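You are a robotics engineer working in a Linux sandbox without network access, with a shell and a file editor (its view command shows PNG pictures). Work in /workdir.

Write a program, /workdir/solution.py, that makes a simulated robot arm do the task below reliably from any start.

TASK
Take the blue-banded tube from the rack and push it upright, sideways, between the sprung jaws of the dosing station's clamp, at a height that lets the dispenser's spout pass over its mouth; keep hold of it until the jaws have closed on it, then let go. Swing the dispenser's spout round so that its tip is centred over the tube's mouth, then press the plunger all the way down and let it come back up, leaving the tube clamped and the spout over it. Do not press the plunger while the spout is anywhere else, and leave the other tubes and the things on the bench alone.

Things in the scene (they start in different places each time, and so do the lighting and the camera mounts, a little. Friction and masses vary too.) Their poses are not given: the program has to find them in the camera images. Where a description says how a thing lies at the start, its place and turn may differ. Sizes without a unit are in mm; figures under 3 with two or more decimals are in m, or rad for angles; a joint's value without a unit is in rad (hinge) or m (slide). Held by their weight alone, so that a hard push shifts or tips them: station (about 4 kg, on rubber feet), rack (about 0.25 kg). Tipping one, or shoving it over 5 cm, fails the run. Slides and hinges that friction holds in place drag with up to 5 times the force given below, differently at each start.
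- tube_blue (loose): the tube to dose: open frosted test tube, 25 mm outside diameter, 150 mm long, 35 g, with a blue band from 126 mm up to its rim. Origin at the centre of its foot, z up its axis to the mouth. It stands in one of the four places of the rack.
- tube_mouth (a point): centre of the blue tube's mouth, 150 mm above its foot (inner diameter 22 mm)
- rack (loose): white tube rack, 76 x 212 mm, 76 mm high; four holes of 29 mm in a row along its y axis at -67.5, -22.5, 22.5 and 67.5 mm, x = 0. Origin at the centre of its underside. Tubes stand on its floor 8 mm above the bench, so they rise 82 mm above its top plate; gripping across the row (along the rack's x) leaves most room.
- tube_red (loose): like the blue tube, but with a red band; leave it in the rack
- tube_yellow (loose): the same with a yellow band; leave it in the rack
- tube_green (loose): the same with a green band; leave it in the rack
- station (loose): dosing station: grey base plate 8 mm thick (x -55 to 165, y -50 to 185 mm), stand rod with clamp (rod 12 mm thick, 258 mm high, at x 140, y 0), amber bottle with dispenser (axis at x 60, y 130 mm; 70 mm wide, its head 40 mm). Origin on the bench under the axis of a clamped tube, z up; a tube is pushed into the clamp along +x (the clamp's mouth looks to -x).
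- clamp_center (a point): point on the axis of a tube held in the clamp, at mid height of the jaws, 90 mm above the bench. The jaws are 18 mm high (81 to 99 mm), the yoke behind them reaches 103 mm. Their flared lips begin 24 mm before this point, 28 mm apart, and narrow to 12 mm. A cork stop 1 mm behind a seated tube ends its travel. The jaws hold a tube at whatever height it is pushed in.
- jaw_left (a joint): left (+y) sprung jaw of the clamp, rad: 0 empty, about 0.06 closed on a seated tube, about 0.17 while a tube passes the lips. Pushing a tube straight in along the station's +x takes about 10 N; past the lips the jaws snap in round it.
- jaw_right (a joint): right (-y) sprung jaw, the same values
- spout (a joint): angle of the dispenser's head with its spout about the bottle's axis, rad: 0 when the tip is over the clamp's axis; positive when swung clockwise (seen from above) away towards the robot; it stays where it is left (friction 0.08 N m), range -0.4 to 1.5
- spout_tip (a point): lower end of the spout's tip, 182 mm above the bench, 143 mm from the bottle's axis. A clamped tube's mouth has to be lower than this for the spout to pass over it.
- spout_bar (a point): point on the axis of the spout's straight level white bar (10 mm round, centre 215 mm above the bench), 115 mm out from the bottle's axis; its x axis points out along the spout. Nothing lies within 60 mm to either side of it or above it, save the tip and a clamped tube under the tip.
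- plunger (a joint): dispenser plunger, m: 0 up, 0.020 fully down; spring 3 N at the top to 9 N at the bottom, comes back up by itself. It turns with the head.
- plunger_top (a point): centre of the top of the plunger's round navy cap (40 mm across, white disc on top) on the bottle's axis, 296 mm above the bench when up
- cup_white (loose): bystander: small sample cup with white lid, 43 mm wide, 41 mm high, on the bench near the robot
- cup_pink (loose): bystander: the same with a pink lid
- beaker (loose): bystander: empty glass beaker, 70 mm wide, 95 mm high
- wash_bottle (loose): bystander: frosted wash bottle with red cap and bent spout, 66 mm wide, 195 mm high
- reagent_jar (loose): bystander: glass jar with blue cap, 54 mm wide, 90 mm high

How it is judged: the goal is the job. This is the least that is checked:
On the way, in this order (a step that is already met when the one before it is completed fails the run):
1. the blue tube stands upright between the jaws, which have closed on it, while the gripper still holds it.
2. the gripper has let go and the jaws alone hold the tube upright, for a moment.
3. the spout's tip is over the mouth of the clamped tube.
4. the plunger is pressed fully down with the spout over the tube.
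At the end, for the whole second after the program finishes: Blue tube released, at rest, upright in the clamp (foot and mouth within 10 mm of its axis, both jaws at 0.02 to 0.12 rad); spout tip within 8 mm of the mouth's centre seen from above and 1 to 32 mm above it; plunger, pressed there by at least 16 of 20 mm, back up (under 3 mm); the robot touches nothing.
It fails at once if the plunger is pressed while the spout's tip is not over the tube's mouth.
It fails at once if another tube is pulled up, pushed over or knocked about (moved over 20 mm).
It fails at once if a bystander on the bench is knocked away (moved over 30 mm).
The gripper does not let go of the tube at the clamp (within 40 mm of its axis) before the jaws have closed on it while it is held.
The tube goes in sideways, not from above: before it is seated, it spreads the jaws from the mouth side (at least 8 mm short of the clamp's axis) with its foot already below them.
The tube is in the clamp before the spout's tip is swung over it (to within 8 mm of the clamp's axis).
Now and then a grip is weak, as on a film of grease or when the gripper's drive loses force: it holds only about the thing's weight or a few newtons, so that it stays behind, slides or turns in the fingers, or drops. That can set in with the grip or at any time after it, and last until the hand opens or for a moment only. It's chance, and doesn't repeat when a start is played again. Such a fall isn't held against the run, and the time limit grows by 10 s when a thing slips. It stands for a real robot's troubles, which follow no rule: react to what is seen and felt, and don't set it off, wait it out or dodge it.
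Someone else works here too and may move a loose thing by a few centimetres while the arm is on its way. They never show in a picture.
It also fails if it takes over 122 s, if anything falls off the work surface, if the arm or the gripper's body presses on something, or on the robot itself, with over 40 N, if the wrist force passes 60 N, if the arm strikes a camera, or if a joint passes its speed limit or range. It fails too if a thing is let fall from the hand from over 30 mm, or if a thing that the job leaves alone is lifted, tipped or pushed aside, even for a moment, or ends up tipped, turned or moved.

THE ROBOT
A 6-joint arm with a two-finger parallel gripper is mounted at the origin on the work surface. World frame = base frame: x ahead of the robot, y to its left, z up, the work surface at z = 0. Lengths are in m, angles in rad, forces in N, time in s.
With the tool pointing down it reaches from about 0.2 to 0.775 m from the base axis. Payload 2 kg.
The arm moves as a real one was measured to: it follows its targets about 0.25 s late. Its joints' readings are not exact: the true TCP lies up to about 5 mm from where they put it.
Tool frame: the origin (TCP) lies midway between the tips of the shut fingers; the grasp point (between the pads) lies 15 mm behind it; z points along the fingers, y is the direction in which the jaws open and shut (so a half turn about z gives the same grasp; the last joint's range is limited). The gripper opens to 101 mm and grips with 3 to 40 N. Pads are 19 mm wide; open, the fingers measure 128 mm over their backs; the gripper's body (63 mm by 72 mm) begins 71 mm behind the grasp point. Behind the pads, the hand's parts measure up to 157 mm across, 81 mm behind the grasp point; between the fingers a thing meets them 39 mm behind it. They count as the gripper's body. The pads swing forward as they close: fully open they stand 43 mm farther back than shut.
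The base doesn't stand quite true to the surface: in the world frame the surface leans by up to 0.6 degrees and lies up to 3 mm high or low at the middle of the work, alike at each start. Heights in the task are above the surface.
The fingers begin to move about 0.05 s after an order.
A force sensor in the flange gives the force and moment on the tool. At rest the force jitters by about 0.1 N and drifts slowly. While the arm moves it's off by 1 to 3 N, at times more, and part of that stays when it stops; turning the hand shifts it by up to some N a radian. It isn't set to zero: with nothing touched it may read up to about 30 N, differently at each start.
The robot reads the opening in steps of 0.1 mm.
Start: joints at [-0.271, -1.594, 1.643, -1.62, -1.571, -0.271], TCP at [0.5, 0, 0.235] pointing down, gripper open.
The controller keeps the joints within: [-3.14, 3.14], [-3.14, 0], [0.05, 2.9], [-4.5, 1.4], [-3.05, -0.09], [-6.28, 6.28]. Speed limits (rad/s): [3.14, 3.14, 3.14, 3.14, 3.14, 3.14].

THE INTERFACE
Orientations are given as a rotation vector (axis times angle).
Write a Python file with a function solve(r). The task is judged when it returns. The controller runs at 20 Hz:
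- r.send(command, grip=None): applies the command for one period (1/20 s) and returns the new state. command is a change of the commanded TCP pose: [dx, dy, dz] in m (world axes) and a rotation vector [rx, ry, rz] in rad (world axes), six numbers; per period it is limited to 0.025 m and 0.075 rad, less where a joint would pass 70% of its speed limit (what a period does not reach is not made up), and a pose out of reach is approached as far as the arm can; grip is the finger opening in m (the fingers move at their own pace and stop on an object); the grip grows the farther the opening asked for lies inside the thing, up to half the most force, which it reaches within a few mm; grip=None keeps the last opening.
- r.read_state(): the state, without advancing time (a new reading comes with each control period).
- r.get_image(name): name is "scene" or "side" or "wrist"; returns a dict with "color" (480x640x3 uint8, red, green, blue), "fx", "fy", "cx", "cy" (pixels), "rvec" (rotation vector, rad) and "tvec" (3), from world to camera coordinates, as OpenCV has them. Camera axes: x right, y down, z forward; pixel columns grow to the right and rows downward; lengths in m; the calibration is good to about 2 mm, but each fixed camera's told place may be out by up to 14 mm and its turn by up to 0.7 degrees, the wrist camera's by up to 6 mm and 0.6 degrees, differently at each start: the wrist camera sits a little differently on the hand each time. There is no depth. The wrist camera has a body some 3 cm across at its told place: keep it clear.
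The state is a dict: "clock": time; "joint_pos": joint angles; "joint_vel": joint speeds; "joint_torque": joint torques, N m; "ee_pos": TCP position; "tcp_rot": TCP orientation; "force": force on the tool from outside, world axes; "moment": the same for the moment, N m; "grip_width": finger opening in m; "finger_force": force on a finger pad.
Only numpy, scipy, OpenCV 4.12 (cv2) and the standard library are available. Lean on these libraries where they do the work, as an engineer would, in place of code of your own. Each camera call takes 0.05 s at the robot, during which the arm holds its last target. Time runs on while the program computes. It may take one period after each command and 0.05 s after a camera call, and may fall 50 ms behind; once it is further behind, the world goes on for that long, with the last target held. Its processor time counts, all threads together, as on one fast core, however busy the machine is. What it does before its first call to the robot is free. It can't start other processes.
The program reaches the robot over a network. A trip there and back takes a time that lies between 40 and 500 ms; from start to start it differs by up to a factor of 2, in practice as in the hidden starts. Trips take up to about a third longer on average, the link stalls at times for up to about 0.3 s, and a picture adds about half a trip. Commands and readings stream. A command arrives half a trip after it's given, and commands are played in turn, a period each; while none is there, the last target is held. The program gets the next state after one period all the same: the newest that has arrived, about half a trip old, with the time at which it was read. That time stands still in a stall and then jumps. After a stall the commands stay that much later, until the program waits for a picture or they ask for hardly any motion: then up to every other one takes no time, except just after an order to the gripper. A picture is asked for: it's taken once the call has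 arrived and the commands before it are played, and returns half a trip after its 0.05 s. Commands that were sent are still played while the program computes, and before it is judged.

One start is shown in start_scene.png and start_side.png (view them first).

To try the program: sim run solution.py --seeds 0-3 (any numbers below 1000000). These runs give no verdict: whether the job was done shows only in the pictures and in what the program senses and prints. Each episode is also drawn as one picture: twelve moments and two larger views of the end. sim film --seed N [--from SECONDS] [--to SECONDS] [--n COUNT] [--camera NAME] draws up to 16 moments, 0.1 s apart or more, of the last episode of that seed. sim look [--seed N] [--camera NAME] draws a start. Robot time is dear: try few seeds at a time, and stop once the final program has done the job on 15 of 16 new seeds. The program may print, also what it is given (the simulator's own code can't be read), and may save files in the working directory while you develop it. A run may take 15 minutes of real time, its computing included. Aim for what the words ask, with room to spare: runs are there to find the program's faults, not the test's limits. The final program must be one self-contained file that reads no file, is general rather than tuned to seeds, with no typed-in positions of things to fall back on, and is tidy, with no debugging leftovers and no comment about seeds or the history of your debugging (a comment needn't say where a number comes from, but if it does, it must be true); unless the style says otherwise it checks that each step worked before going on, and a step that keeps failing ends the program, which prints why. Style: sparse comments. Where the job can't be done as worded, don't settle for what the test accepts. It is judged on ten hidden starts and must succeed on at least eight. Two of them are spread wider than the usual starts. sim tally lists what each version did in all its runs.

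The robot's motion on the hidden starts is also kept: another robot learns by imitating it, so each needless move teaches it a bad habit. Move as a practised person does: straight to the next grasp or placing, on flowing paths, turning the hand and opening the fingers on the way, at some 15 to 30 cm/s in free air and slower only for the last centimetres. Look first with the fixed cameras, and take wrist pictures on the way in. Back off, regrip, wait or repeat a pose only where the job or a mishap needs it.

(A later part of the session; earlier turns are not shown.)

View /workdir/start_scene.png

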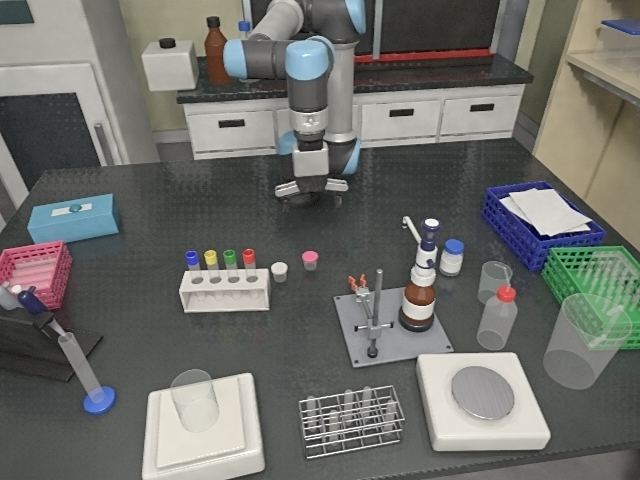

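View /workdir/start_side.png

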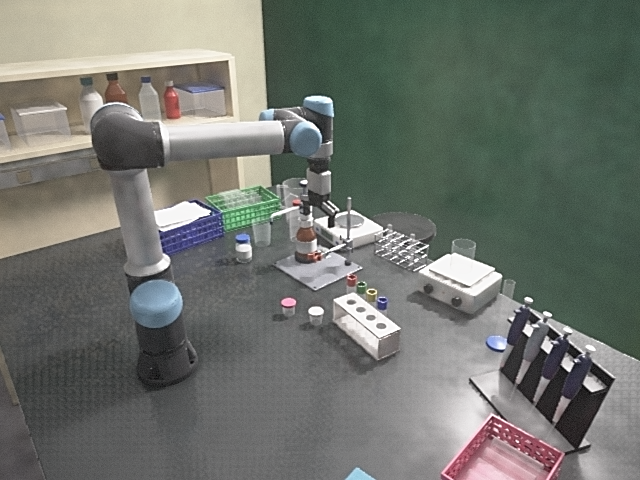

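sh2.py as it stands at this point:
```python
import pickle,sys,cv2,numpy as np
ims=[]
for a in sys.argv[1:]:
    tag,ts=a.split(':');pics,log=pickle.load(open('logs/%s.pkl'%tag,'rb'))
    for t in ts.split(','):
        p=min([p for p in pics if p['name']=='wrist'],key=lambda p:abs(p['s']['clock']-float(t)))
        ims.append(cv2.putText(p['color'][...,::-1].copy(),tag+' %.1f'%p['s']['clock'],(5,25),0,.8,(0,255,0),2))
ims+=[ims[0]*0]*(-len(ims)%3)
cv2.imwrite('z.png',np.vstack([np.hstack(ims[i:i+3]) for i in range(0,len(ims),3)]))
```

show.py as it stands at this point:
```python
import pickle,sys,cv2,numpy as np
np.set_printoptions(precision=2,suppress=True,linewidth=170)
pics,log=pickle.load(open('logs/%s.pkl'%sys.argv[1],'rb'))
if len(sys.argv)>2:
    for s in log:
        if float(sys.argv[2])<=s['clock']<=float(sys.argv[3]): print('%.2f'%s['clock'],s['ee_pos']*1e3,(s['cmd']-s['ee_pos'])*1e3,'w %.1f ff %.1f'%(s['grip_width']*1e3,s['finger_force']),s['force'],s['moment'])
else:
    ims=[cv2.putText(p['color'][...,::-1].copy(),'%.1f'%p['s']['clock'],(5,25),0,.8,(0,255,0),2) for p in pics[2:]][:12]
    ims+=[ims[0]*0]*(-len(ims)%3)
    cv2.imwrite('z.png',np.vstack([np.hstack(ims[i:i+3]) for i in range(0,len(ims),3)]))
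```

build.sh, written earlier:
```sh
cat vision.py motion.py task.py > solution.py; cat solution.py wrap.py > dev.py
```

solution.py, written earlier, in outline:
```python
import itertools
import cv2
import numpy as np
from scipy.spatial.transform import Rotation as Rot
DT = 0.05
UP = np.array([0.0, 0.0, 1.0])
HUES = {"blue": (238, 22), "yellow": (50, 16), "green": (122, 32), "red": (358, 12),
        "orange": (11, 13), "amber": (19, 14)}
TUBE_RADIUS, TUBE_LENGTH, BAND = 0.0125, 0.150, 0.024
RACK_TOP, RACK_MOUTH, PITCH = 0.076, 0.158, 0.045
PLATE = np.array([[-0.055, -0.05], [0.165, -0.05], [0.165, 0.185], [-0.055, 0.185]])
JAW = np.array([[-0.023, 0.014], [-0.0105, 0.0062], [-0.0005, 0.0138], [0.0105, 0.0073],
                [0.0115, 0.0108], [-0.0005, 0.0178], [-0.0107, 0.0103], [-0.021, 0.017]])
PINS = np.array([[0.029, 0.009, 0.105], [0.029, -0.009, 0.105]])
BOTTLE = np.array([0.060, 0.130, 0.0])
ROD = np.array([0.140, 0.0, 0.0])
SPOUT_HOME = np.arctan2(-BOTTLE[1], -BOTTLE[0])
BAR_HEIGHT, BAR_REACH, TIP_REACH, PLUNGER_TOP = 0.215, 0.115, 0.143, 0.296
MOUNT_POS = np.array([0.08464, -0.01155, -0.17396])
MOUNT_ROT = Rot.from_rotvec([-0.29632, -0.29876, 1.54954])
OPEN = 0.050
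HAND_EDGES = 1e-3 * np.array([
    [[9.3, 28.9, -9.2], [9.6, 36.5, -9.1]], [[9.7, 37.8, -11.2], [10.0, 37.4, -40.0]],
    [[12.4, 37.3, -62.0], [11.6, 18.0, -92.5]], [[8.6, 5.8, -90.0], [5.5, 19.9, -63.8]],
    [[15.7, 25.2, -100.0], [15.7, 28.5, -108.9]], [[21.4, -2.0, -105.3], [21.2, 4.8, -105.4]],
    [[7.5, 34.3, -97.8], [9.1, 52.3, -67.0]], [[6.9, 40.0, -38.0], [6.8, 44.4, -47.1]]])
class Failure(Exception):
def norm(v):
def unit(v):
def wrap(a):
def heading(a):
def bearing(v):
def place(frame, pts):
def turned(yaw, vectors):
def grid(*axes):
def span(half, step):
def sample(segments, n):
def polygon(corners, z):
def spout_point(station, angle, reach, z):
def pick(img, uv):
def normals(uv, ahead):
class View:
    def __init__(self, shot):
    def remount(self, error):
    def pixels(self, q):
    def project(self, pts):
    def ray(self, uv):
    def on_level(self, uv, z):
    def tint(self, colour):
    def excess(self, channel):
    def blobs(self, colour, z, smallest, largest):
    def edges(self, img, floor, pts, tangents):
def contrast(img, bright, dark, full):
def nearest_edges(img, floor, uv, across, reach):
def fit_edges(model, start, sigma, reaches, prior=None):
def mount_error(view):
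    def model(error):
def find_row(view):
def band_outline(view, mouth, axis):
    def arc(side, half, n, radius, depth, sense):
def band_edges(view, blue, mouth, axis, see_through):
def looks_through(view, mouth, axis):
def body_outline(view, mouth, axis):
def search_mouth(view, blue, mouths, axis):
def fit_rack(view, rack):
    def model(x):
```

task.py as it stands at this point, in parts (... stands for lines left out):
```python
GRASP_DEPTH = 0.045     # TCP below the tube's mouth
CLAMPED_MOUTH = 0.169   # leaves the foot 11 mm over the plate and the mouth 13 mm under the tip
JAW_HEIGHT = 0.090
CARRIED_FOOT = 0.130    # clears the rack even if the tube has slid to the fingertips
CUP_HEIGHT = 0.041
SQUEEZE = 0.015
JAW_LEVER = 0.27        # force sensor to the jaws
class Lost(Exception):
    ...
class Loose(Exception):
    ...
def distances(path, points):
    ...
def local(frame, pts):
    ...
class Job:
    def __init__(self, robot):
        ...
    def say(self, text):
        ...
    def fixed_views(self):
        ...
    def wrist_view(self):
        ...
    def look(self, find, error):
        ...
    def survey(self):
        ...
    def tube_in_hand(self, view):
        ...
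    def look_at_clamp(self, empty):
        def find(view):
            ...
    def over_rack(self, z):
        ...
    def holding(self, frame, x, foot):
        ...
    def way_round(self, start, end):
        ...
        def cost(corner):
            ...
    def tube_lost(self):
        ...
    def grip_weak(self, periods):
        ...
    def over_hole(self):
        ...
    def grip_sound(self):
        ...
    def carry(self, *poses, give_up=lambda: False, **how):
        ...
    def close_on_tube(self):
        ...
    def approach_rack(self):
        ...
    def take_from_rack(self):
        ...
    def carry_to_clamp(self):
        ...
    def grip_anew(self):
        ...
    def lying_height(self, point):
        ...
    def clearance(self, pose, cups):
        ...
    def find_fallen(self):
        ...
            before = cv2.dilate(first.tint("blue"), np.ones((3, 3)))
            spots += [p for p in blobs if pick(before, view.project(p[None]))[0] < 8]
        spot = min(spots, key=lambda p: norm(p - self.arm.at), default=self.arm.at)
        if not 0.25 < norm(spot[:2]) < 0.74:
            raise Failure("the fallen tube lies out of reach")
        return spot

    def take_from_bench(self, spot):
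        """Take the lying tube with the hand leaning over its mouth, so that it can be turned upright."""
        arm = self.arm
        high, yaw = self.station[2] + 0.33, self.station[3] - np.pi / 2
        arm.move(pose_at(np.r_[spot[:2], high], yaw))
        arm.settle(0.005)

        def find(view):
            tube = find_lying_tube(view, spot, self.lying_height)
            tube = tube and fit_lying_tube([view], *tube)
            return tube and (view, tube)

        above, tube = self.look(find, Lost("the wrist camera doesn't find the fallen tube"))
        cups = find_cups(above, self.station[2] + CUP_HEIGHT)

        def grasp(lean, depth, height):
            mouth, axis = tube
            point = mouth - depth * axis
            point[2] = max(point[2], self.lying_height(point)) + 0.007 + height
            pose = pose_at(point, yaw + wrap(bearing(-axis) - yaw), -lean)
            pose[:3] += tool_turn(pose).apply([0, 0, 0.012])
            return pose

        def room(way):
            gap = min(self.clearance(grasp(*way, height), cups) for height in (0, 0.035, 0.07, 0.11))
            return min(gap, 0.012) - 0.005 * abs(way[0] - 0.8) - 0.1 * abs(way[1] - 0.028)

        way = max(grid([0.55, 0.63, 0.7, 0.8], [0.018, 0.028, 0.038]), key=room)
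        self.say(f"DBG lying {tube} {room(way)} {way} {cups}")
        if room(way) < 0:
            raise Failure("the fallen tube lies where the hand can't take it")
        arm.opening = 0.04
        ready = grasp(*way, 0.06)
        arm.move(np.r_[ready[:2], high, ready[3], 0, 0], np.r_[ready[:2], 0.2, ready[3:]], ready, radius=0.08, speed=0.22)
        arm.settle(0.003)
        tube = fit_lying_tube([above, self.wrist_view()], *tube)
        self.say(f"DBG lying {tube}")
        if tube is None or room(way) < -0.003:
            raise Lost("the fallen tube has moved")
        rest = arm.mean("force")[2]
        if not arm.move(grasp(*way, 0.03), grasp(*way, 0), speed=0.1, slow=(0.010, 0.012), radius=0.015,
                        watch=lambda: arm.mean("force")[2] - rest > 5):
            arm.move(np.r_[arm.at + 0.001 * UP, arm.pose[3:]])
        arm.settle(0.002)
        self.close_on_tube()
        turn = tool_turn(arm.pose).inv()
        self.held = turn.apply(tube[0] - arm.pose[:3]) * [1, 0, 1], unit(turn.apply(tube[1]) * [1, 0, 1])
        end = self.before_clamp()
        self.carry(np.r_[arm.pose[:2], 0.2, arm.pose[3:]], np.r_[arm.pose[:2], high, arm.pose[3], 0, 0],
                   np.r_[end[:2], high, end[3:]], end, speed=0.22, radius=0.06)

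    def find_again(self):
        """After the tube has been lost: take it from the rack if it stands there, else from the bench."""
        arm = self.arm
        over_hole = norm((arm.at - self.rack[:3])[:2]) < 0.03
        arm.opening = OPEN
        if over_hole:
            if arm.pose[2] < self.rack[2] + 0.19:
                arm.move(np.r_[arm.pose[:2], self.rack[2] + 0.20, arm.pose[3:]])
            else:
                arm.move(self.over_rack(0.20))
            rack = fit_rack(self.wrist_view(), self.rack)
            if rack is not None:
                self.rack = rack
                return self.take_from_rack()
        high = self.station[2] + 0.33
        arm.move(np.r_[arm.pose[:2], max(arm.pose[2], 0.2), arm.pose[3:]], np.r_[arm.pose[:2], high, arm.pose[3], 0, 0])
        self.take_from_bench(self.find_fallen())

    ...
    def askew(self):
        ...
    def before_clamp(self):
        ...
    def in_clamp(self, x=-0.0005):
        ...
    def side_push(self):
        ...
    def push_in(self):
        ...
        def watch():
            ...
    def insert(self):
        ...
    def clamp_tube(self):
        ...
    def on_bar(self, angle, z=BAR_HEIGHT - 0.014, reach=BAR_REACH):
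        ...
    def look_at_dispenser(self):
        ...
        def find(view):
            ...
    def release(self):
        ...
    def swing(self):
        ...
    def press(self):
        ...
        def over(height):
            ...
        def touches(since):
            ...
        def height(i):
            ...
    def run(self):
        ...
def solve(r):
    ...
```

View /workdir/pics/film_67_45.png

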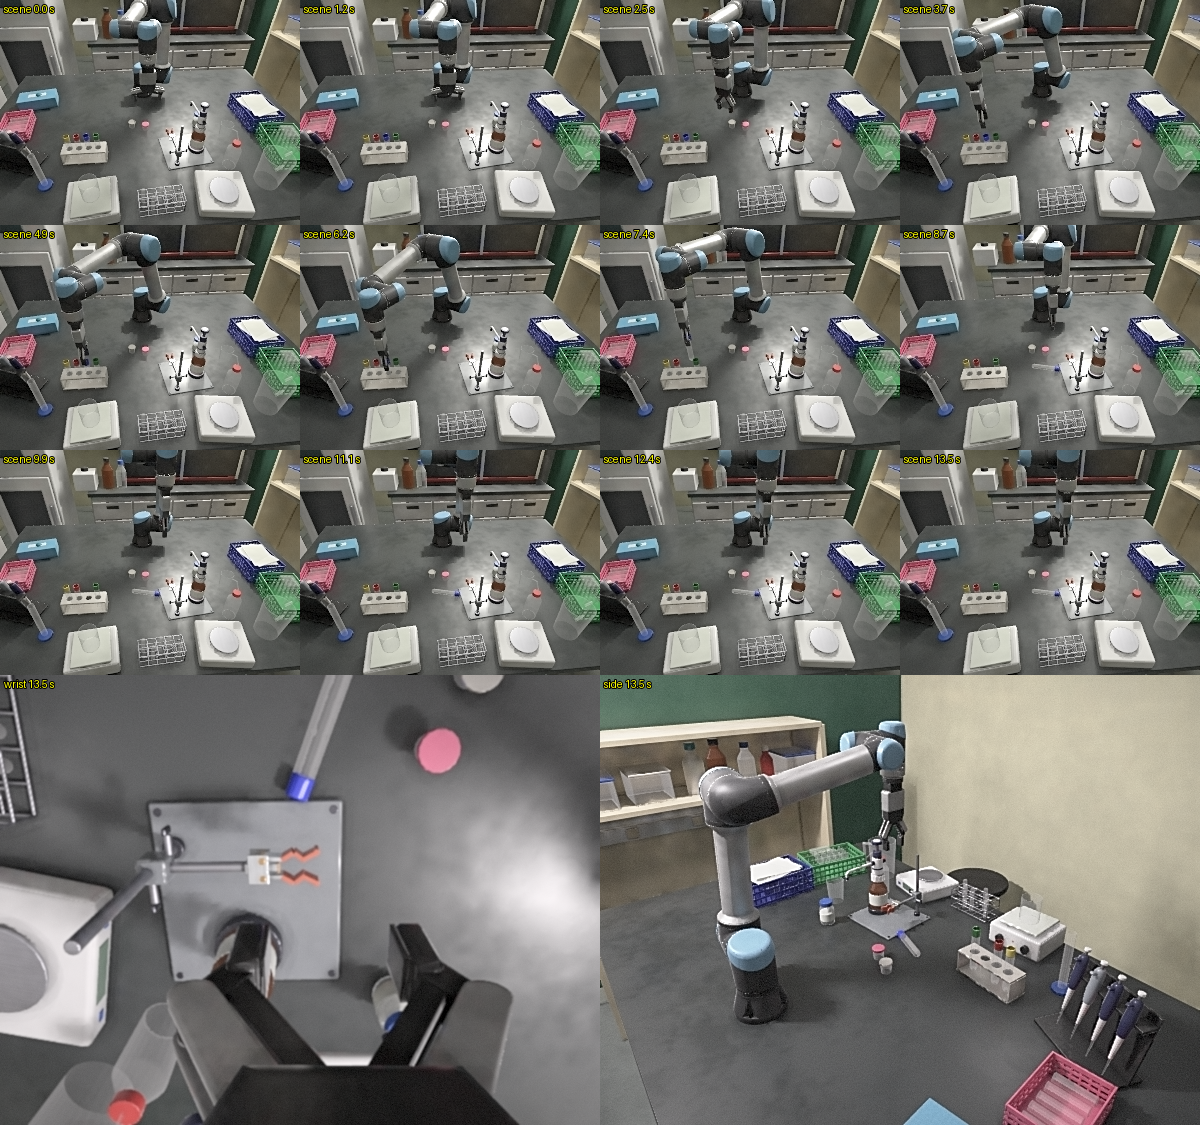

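```bash
cd /workdir && cp task.py task_prev.py && cp vision.py vision_prev.py && python3 - <<'E'
s=open('task.py').read()
a=s.index("    def take_from_bench(self, spot):"); b=s.index("    def find_again(self):")
new='''    def on_lying(self, tube, lean, depth, height):
        """The pose at a height over the grasp of a lying tube, a depth from its mouth."""
        mouth, axis = tube
        point = mouth - depth * axis
        point[2] = max(point[2], self.lying_height(point)) + 0.007 + height
        yaw = self.station[3] - np.pi / 2
        pose = pose_at(point, yaw + wrap(bearing(-axis) - yaw), -lean)
        pose[:3] += tool_turn(pose).apply([0, 0, 0.012])
        return pose

    def room(self, tube, way, cups):
        return min(self.clearance(self.on_lying(tube, *way, height), cups) for height in (0, 0.035, 0.07, 0.11))

    def free_place(self, view, tube, way, cups):
        """The nearest bare stretch of bench on which the tube can be laid and then taken leaning."""
        middle = tube[0] - TUBE_LENGTH / 2 * tube[1]
        frames = np.r_[middle[:2], self.station[2], bearing(tube[1])] + grid(
            span(0.18, 0.03), span(0.18, 0.03), [0], span(2.8, 0.4))
        frames = frames[bare(view, place(frames, grid(span(0.09, 0.015), span(0.03, 0.015), [0])))]
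        effort = norm(frames[:, :2] - middle[:2]) + 0.05 * np.abs(frames[:, 3] - bearing(tube[1]))
        for frame in frames[effort.argsort()]:
            laid = place(frame, [TUBE_LENGTH / 2, 0, TUBE_RADIUS]), heading(frame[3])
            if self.room(laid, (0.8, 0.028), cups) > 0.012 and self.room(laid, way, cups) > 0.008:
                return laid
        raise Failure("there is no room to lay the fallen tube")

    def lower(self, near, there):
        """Go down the last stretch to the bench, stopping at a touch."""
        arm = self.arm
        rest = arm.mean("force")[2]
        if not arm.move(near, there, speed=0.1, slow=(0.010, 0.012), radius=0.015,
                        watch=lambda: arm.mean("force")[2] - rest > 5):
            arm.move(np.r_[arm.at + 0.001 * UP, arm.pose[3:]])
        arm.settle(0.002)

    def take_from_bench(self, spot):
        """Take the lying tube with the hand leaning over its mouth, so that it can be turned upright.

        Where there is no room for that, it is first moved to a free place with the hand upright.
        """
        arm = self.arm
        high = self.station[2] + 0.33

        def aloft(pose):
            return np.r_[pose[:2], high, pose[3], 0, 0]

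        def find(view):
            tube = find_lying_tube(view, spot, self.lying_height)
            tube = tube and fit_lying_tube([view], *tube)
            return tube and (view, tube)

        def merit(way):
            return min(self.room(tube, way, cups), 0.012) - 0.005 * abs(way[0] - 0.8) - 0.1 * abs(way[1] - 0.028)

        arm.move(aloft(pose_at(spot, self.station[3] - np.pi / 2)))
        arm.settle(0.005)
        above, tube = self.look(find, Lost("the wrist camera doesn't find the fallen tube"))
        cups = find_cups(above, self.station[2] + CUP_HEIGHT)
        way, laid = max(grid([0.55, 0.63, 0.7, 0.8], [0.018, 0.028, 0.038]), key=merit), None
        if self.room(tube, way, cups) < 0.003:
            way = max(grid([0], np.arange(0.04, 0.125, 0.01)), key=merit)
            if self.room(tube, way, cups) < 0.002:
                raise Failure("the fallen tube lies where the hand can't take it")
            laid = self.free_place(above, tube, way, cups)
        self.say(f"DBG lying {tube} {self.room(tube, way, cups)} {way} {cups} {laid}")
        arm.opening = 0.04
        ready = self.on_lying(tube, *way, 0.06)
        arm.move(aloft(ready), np.r_[ready[:2], 0.2, ready[3:]], ready, radius=0.08, speed=0.22)
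        arm.settle(0.003)
        tube = fit_lying_tube([above, self.wrist_view()], *tube)
        self.say(f"DBG lying {tube}")
        if tube is None or self.room(tube, way, cups) < -0.002:
            raise Lost("the fallen tube has moved")
        self.lower(self.on_lying(tube, *way, 0.03), self.on_lying(tube, *way, 0))
        self.close_on_tube()
        lifted = np.r_[arm.pose[:2], 0.2, arm.pose[3:]], aloft(arm.pose)
        if laid:
            ready = self.on_lying(laid, *way, 0.04)
            self.carry(*lifted, aloft(ready), ready, speed=0.22, radius=0.06)
            self.lower(self.on_lying(laid, *way, 0.02), self.on_lying(laid, *way, 0.001))
            arm.opening = 0.04
            arm.hold(6)
            arm.move(aloft(ready), start=(0.02, 0.08))
            return self.take_from_bench(laid[0])
        turn = tool_turn(arm.pose).inv()
        self.held = turn.apply(tube[0] - arm.pose[:3]) * [1, 0, 1], unit(turn.apply(tube[1]) * [1, 0, 1])
        end = self.before_clamp()
        self.carry(*lifted, np.r_[end[:2], high, end[3:]], end, speed=0.22, radius=0.06)

'''
s=s[:a]+new+s[b:]
open('task.py','w').write(s)
v=open('vision.py').read()
v=v.rstrip('\n')+'''


def bare(view, patches):
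    """Which patches of bench (stacks of points) are in sight, past the hand, and show no edges."""
    edges = cv2.dilate(cv2.Canny(view.rgb.astype(np.uint8), 30, 60), np.ones((15, 15)))
    uv = view.project(patches)
    return ((pick(edges.astype(np.float32), uv) == 0) & (uv[..., 1] < 1.3 * view.c[1])).all(1)
'''
open('vision.py','w').write(v)
E
sh build.sh
cat > t_free.py <<'E'
import pickle,sys,time,numpy as np,cv2
import solution as S
ims=[]
for tag,st,rack in (('1.7385',None,[0.6,-0.2966,0.0067,-0.0057]),('1.7649',None,[0.6584,-0.2201,0.0067,0.284])):
    pics,log=pickle.load(open(f'logs/{tag}.pkl','rb'))
    class R:
        def __init__(s): s.i=0
        def read_state(s): return log[-1]
        def get_image(s,n): s.i+=1; return pics[s.i-1]
    j=S.Job(R()); j.survey()
    j.station[:2]+=(np.array(rack)-j.rack)[:2]; j.rack=np.array(rack); j.station[2]=rack[2]
    m=S.mount_error(S.View(pics[2])); v=S.View(pics[-1]); v.remount(m)
    spot=j.arm.at
    t=S.find_lying_tube(v,spot,j.lying_height); t=S.fit_lying_tube([v],*t); cups=S.find_cups(v,0.048)
    ways=S.grid([0],np.arange(0.04,0.125,0.01)); print([round(j.room(t,w,cups),4) for w in ways])
    w=max(ways,key=lambda w:min(j.room(t,w,cups),0.012)-0.1*abs(w[1]-0.028))
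    im=pics[-1]['color'][...,::-1].copy()
    e=cv2.Canny(v.rgb.astype(np.uint8),30,60); im[e>0]=(0,255,0)
    t0=time.time()
    try:
        l=j.free_place(v,t,w,cups); print(w,l)
        a,b=v.project(np.array([l[0],l[0]-0.15*l[1]])).astype(int); cv2.line(im,tuple(a),tuple(b),(0,0,255),8); cv2.circle(im,tuple(a),10,(255,0,0),-1)
    except S.Failure as x: print(x)
    print(time.time()-t0); ims.append(im)
cv2.imwrite('z.png',np.hstack(ims))
E
python3 t_free.py
```

View /workdir/z.png

```text
[np.float64(0.038), np.float64(0.0378), np.float64(0.0308), np.float64(0.0246), np.float64(0.0195), np.float64(0.0159), np.float64(0.0141), np.float64(0.0142), np.float64(0.0164)]
[0.   0.04] (array([0.31741794, 0.14960156, 0.0192    ]), array([-0.81516515,  0.57922861,  0.        ]))
0.0815730094909668
[np.float64(0.0039), np.float64(0.0139), np.float64(0.0238), np.float64(0.0338), np.float64(0.0332), np.float64(0.0319), np.float64(0.0319), np.float64(0.0332), np.float64(0.0358)]
[0.   0.05] (array([0.28315266, 0.06473155, 0.0192    ]), array([-0.5081419 ,  0.86127337,  0.        ]))
0.031238555908203125
```

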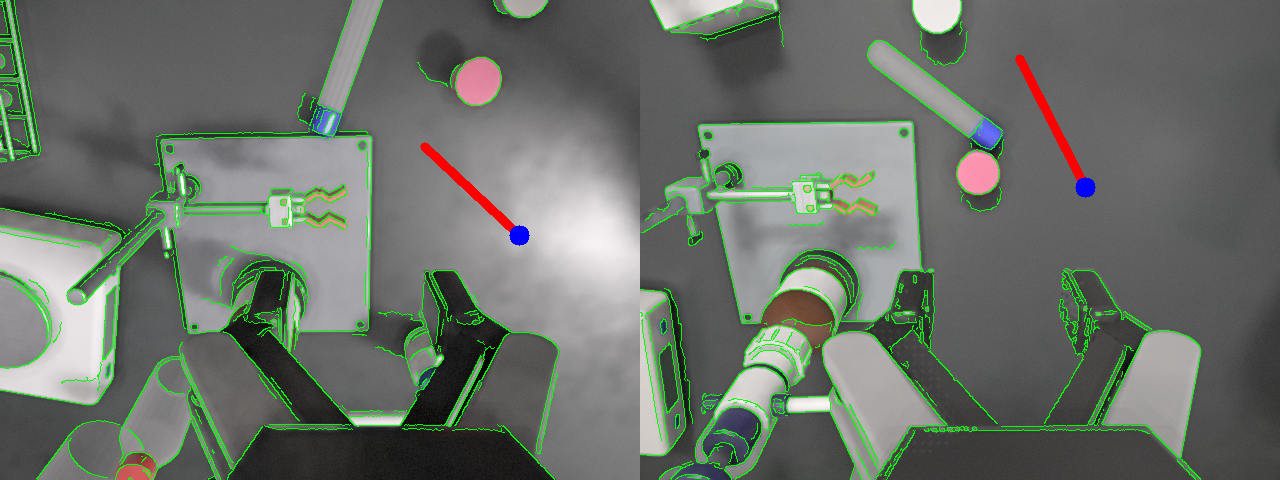

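```bash
cd /workdir && sim run devf.py --seeds 30,45,36 | sed 's/array//g;s/peaks (.*limit)://'
```

```text
seed 30: ran (79.95 s, 0.78 s of it while the program computed)
   {'wrist_N': 18.16, 'joint_speed': 0.49}
  printed:
      3.8 s  DBG rack [ 0.6584 -0.22    0.0067  0.2843] [-0.0013  0.0016  0.157 ]
      6.9 s  the tube left the fingers
      9.4 s  DBG lying (([0.3808, 0.015 , 0.0192]), ([-0.8037,  0.595 , -0.    ])) 0.01370725230994385 [0.   0.05] [[0.4012 0.0409 0.0477]
     [0.698  0.3677 0.0477]
     [0.4664 0.1736 0.0477]] (([0.2829, 0.0649, 0.0192]), ([-0.5086,  0.861 ,  0.    ]))
     12.7 s  DBG lying (([0.3811, 0.0136, 0.0199]), ([-0.8051,  0.593 , -0.0147]))
     23.8 s  DBG lying (([0.2837, 0.0675, 0.0192]), ([-0.5019,  0.8649,  0.    ])) 0.022880340629556545 [0.8   0.028] [[0.3979 0.0434 0.0477]
     [0.526  0.3493 0.0477]
     [0.483  0.2916 0.0477]] None
     27.2 s  DBG lying None
     27.2 s  the fallen tube has moved
     31.3 s  DBG lying (([0.2837, 0.0673, 0.0192]), ([-0.5014,  0.8652, -0.    ])) 0.02289236904435328 [0.8   0.028] [[0.401  0.0437 0.0477]
     [0.5256 0.3509 0.0477]
     [0.4862 0.2919 0.0477]] None
     34.7 s  DBG lying None
     34.7 s  the fallen tube has moved
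     38.8 s  DBG lying (([0.2837, 0.0673, 0.0192]), ([-0.5014,  0.8652, -0.    ])) 0.022893756470832236 [0.8   0.028] [[ 0.401   0.0437  0.0477]
     [ 0.4884  0.2962  0.0477]
     [ 0.5273  0.3509  0.0477]
     [ 0.4217 -0.0713  0.0477]] None
     42.2 s  DBG lying None
     42.2 s  the fallen tube has moved
     46.3 s  DBG lying (([0.2837, 0.0673, 0.0192]), ([-0.502 ,  0.8649, -0.    ])) 0.022893026046956762 [0.8   0.028] [[0.401  0.0437 0.0477]
     [0.5207 0.3554 0.0477]] None
     49.7 s  DBG lying None
     49.7 s  the fallen tube has moved
     53.8 s  DBG lying (([0.2837, 0.0674, 0.0192]), ([-0.5009,  0.8655, -0.    ])) 0.022889540169714687 [0.8   0.028] [[0.3995 0.0436 0.0477]
     [0.6016 0.2131 0.0477]
     [0.4886 0.296  0.0477]
     [0.5276 0.3507 0.0477]] None
     57.2 s  DBG lying (([0.2822, 0.0679, 0.0158]), ([-0.5121,  0.8589,  0.0092]))
     64.1 s  DBG [0.5197 0.0467 0.0061 0.0117] held (([-0.0333,  0.0016, -0.0115]), ([-0.7394,  0.    , -0.6733])) ff 17.7
     67.8 s  DBG push [-6.04   -0.3953] [2.4051 3.3734] [1.2745 3.3734]
     70.3 s  DBG [0.5172 0.0473 0.0062 0.0061] 1.124412482725962 [ 0.0045 -0.0037  0.1653]
     74.2 s  DBG [0.5197 0.0471 0.0062 0.0097] 0.0048392611838127325 [-0.001   0.0021  0.167 ]
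     74.2 s  the tip is 1.8 mm from the mouth's centre
     76.2 s  DBG contact -0.0022372104590552278 lean 0.0
     78.4 s  the plunger went down 20 mm
     78.4 s  done
    tag 1.7649
seed 45: ran (54.88 s, 0.42 s of it while the program computed)
   {'wrist_N': 23.01, 'joint_speed': 0.48}
  printed:
      4.7 s  DBG rack [ 0.6003 -0.2968  0.0067 -0.0061] [-0.0011  0.0008  0.1577]
      8.3 s  the tube left the fingers
     11.2 s  DBG lying (([0.5293, 0.0582, 0.0192]), ([0.1192, 0.9929, 0.    ])) 0.03542794217951958 [0.   0.04] [[ 0.4082 -0.0068  0.0477]
     [ 0.6932  0.3555  0.0477]
     [ 0.4051  0.2819  0.0477]
     [ 0.4437 -0.0254  0.0477]] (([0.3493, 0.1482, 0.0192]), ([0.1192, 0.9929, 0.    ]))
     14.4 s  DBG lying (([0.5291, 0.058 , 0.016 ]), ([ 0.1208,  0.9926, -0.0112]))
     26.2 s  DBG lying (([0.3487, 0.1484, 0.0192]), ([0.1174, 0.9931, 0.    ])) 0.022872200171931506 [0.8   0.028] [[0.5147 0.4844 0.0477]
     [0.4993 0.4059 0.0477]
     [0.3895 0.2955 0.0477]] None
     29.8 s  DBG lying (([0.3479, 0.1488, 0.0175]), ([0.1205, 0.9927, 0.0062]))
     37.4 s  DBG [0.5446 0.1133 0.006  0.1163] held (([-0.029 ,  0.0009, -0.0208]), ([-0.6556,  0.    , -0.7551])) ff 17.7
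     41.2 s  DBG push [-6.3925 -0.313 ] [2.8733 2.8854] [2.8733 2.23  ]
     43.7 s  DBG [0.5431 0.1144 0.006  0.1159] 1.1542566073201437 [ 0.0041 -0.0034  0.1635]
     47.8 s  DBG [0.5439 0.1131 0.0059 0.1155] 0.009614408216580462 [-0.0007  0.0024  0.1676]
     47.8 s  the tip is 1.8 mm from the mouth's centre
     50.0 s  DBG contact -0.0013126304129710276 lean 0.0
     53.2 s  the plunger went down 21 mm
     53.2 s  done
    tag 1.7385
seed 36: ran (60.28 s, 0.77 s of it while the program computed)
   {'wrist_N': 20.68, 'joint_speed': 0.45}
  printed:
      4.5 s  DBG rack [ 0.5924 -0.3629  0.0073  0.0898] [-0.0009  0.0009  0.1573]
      8.0 s  the tube left the fingers
     10.6 s  DBG lying (([0.475 , 0.0065, 0.0198]), ([-0.2146,  0.9767,  0.    ])) 0.011894838623349486 [0.   0.04] [[ 0.4108 -0.0252  0.0483]
     [ 0.5824  0.4341  0.0483]
     [ 0.647   0.3205  0.0483]] (([0.295 , 0.0365, 0.0198]), ([-0.2146,  0.9767,  0.    ]))
     13.5 s  DBG lying (([0.4744, 0.0061, 0.0156]), ([-0.2163,  0.9763, -0.012 ]))
     16.9 s  the tube left the fingers
     19.9 s  DBG lying (([0.475 , 0.0065, 0.0198]), ([-0.2148,  0.9767,  0.    ])) 0.014391281888880439 [0.   0.04] [[ 0.4084 -0.0246  0.0483]
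     [ 0.7037  0.437   0.0483]] (([0.295 , 0.0365, 0.0198]), ([-0.2148,  0.9767,  0.    ]))
     22.7 s  DBG lying (([0.4744, 0.0062, 0.0156]), ([-0.2169,  0.9761, -0.0127]))
     33.9 s  DBG lying (([0.2958, 0.037 , 0.0198]), ([-0.2108,  0.9775,  0.    ])) 0.022872200171931492 [0.8   0.028] [[ 0.4141  0.3298  0.0483]
     [ 0.4099 -0.0259  0.0483]
     [ 0.5694  0.4412  0.0483]
     [ 0.3723 -0.0218  0.0483]] None
     37.2 s  DBG lying (([0.2947, 0.0374, 0.0175]), ([-0.212 ,  0.9773,  0.0064]))
     44.5 s  DBG [0.5667 0.0121 0.0058 0.2154] held (([-0.0291,  0.0011, -0.0205]), ([-0.6526,  0.    , -0.7577])) ff 17.7
     48.0 s  DBG push [-6.6368 -0.9238] [2.0849 2.6917] [1.1986 2.6917]
     50.3 s  DBG [0.5672 0.0125 0.0057 0.2187] 0.9333631590445381 [ 0.003  -0.0017  0.163 ]
     54.0 s  DBG [0.5665 0.012  0.0057 0.213 ] 0.0042735248856844476 [-0.0008  0.0018  0.1703]
     54.0 s  the tip is 1.4 mm from the mouth's centre
     56.0 s  DBG contact -0.0009781387069714986 lean 0.0
     58.7 s  the plunger went down 20 mm
     58.7 s  done
    tag 1.7475
seed 30 drawn, picture: /workdir/pics/film_70_30.png
seed 36 drawn, picture: /workdir/pics/film_70_36.png
seed 45 drawn, picture: /workdir/pics/film_70_45.png
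3 run
```

```bash
cd /workdir && python3 sh2.py 1.7649:23.8,27.2,57.2 1.7475:13.5,22.7,37.2; python3 show.py 1.7475 15 17.2 | cut -c1-200
```

View /workdir/z.png

```text
15.02 [483.14 -32.92  29.07] [-0.05 -0.   -9.94] w 40.1 ff 0.0 [-12.94   0.61  -4.18] [-0.04  0.09  0.09]
15.04 [483.13 -32.9   28.09] [-0.05 -0.02 -9.55] w 40.1 ff 0.0 [-12.35   0.75  -4.15] [-0.02  0.08  0.09]
15.12 [483.11 -32.92  25.74] [-0.03  0.   -7.79] w 40.1 ff 0.0 [-12.29   1.34  -3.31] [-0.02  0.06  0.1 ]
15.17 [483.1  -32.92  24.53] [-0.01  0.01 -7.17] w 40.1 ff 0.0 [-12.9    0.58  -3.4 ] [-0.01  0.08  0.07]
15.20 [483.11 -32.93  23.86] [-0.03  0.01 -7.09] w 40.1 ff 0.0 [-12.17   0.91  -3.54] [-0.04  0.06  0.08]
15.26 [483.08 -32.92  22.78] [ 0.   -0.   -6.59] w 40.1 ff 0.0 [-12.64   1.1   -3.52] [0.   0.08 0.09]
15.32 [483.09 -32.91  21.87] [-0.01 -0.01 -6.19] w 40.1 ff 0.0 [-12.46   0.84  -3.54] [-0.02  0.09  0.08]
15.37 [483.1  -32.94  21.17] [-0.02  0.02 -5.78] w 40.1 ff 0.0 [-12.8    1.25  -3.37] [-0.02  0.08  0.1 ]
15.40 [483.06 -32.92  20.68] [ 0.03  0.   -5.58] w 40.1 ff 0.0 [-12.16   1.42  -3.75] [-0.02  0.09  0.08]
15.45 [483.09 -32.93  20.05] [-0.01  0.01 -5.25] w 40.1 ff 0.0 [-12.2    1.33  -3.27] [-0.01  0.08  0.07]
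15.52 [483.09 -32.9   19.22] [-0.   -0.01 -4.41] w 40.1 ff 0.0 [-12.65   0.99  -3.46] [-0.02  0.09  0.09]
15.57 [483.07 -32.92  18.58] [ 0.01  0.   -3.78] w 40.1 ff 0.0 [-12.96   0.72  -3.73] [-0.03  0.07  0.1 ]
15.62 [483.08 -32.94  17.99] [ 0.    0.02 -3.19] w 40.1 ff 0.0 [-13.21   0.66  -3.48] [-0.03  0.1   0.1 ]
15.67 [483.07 -32.9   17.4 ] [ 0.01 -0.02 -2.6 ] w 40.1 ff 0.0 [-13.02   0.75  -3.07] [-0.03  0.09  0.08]
15.72 [483.07 -32.9   16.87] [ 0.01 -0.02 -2.06] w 40.1 ff 0.0 [-12.83   0.21  -2.94] [-0.01  0.09  0.08]
15.77 [483.08 -32.91  16.41] [ 0.  -0.  -1.6] w 40.1 ff 0.0 [-13.11   0.33  -3.01] [-0.02  0.08  0.09]
15.82 [483.07 -32.91  15.97] [ 0.01 -0.   -1.17] w 40.1 ff 0.0 [-12.95   0.56  -3.02] [-0.03  0.09  0.08]
15.87 [483.09 -32.94  15.66] [-0.    0.03 -0.85] w 40.1 ff 0.0 [-13.16   0.93  -3.35] [-0.03  0.09  0.11]
15.91 [483.07 -32.94  15.42] [ 0.01  0.02 -0.62] w 40.1 ff 0.0 [-12.86   1.    -3.34] [-0.01  0.08  0.1 ]
15.97 [483.05 -32.91  15.2 ] [ 0.03 -0.01 -0.4 ] w 40.1 ff 0.0 [-13.07   1.01  -3.16] [-0.03  0.09  0.1 ]
16.02 [483.09 -32.93  15.1 ] [-0.01  0.02 -0.29] w 40.1 ff 0.0 [-13.19   0.85  -3.02] [-0.02  0.09  0.09]
16.07 [483.05 -32.91  14.98] [ 0.04 -0.01 -0.17] w 40.1 ff 0.0 [-13.06   0.49  -3.63] [-0.04  0.09  0.08]
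16.10 [483.09 -32.94  14.95] [-0.    0.02 -0.15] w 38.0 ff 0.0 [-13.19   0.6   -3.34] [-0.01  0.07  0.1 ]
16.16 [483.1  -32.92  14.93] [-0.02  0.   -0.13] w 30.7 ff 0.0 [-13.31   0.67  -3.44] [-0.02  0.07  0.08]
16.22 [483.09 -32.92  14.89] [-0.01  0.   -0.09] w 23.8 ff 16.2 [-17.16   2.17  11.18] [0.55 1.44 0.09]
16.24 [483.28 -32.95  15.07] [-0.2   0.03  0.66] w 23.7 ff 17.0 [-13.64   1.71   1.94] [0.22 0.4  0.07]
16.32 [483.27 -32.95  15.04] [-0.19  0.03  3.2 ] w 23.7 ff 17.1 [-14.01   1.66   1.69] [0.16 0.36 0.08]
16.37 [483.26 -32.95  15.05] [-0.17  0.03  7.44] w 23.7 ff 17.2 [-13.77   1.29   1.79] [0.16 0.37 0.06]
16.42 [483.29 -32.97  15.06] [-0.2   0.05 13.4 ] w 23.7 ff 17.7 [-12.92   0.65  -0.62] [-0.03  0.01  0.1 ]
16.47 [483.18 -32.93  14.94] [-0.1   0.01 21.2 ] w 24.7 ff 4.0 [-13.35   0.74  -3.18] [0.   0.1  0.09]
16.52 [483.12 -32.91  14.85] [-0.03 -0.   30.67] w 24.8 ff 2.5 [-13.06   0.88  -2.72] [-0.02  0.08  0.1 ]
16.57 [483.09 -32.93  14.85] [-0.01  0.01 41.42] w 24.8 ff 2.3 [-12.8    0.59  -3.16] [-0.03  0.07  0.08]
16.59 [483.09 -32.91  14.91] [-0.01 -0.01 52.22] w 24.8 ff 2.3 [-12.97   0.73  -3.3 ] [-0.    0.07  0.11]
16.67 [482.99 -32.89  15.61] [ 0.09 -0.03 62.38] w 24.8 ff 2.1 [-12.54   0.66  -3.51] [-0.01  0.06  0.08]
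16.72 [482.99 -32.87  17.  ] [ 0.09 -0.04 71.85] w 24.7 ff 1.7 [-12.76   1.28  -4.05] [-0.01  0.07  0.11]
16.77 [482.98 -32.89  19.37] [ 0.1  -0.03 80.34] w 23.8 ff 1.9 [-13.71   1.64  -4.13] [-0.02  0.11  0.09]
16.82 [483.02 -32.9   22.98] [ 0.06 -0.02 87.6 ] w 21.1 ff 1.8 [-13.85   0.56  -3.62] [-0.03  0.14  0.09]
16.87 [483.13 -32.94  27.95] [-0.04  0.03 93.49] w 15.5 ff 0.0 [-12.     0.51  -5.46] [-0.03  0.1   0.08]
16.91 [483.17 -32.95  33.06] [-0.08  0.04 89.29] w 15.0 ff 0.0 [-13.18   0.31  -3.97] [-0.03  0.09  0.09]
16.97 [483.31 -33.02  41.68] [-0.23  0.1  83.11] w 15.0 ff 0.0 [-12.84   0.5   -3.83] [-0.01  0.08  0.09]
17.01 [483.49 -33.11  48.71] [-0.4   0.19 80.25] w 15.0 ff 0.0 [-12.36   0.52  -4.72] [-0.01  0.07  0.08]
17.07 [483.69 -33.15  59.35] [-0.61  0.24 75.44] w 15.0 ff 0.0 [-12.33   0.67  -3.19] [-0.03  0.08  0.09]
17.12 [483.88 -33.2   69.08] [-0.8   0.29 73.22] w 15.0 ff 0.0 [-13.78  -0.1   -5.71] [-0.04  0.08  0.1 ]
17.17 [483.98 -33.25  79.13] [-0.9   0.33 72.35] w 15.0 ff 0.0 [-13.51   0.57  -5.2 ] [-0.03  0.08  0.07]
```

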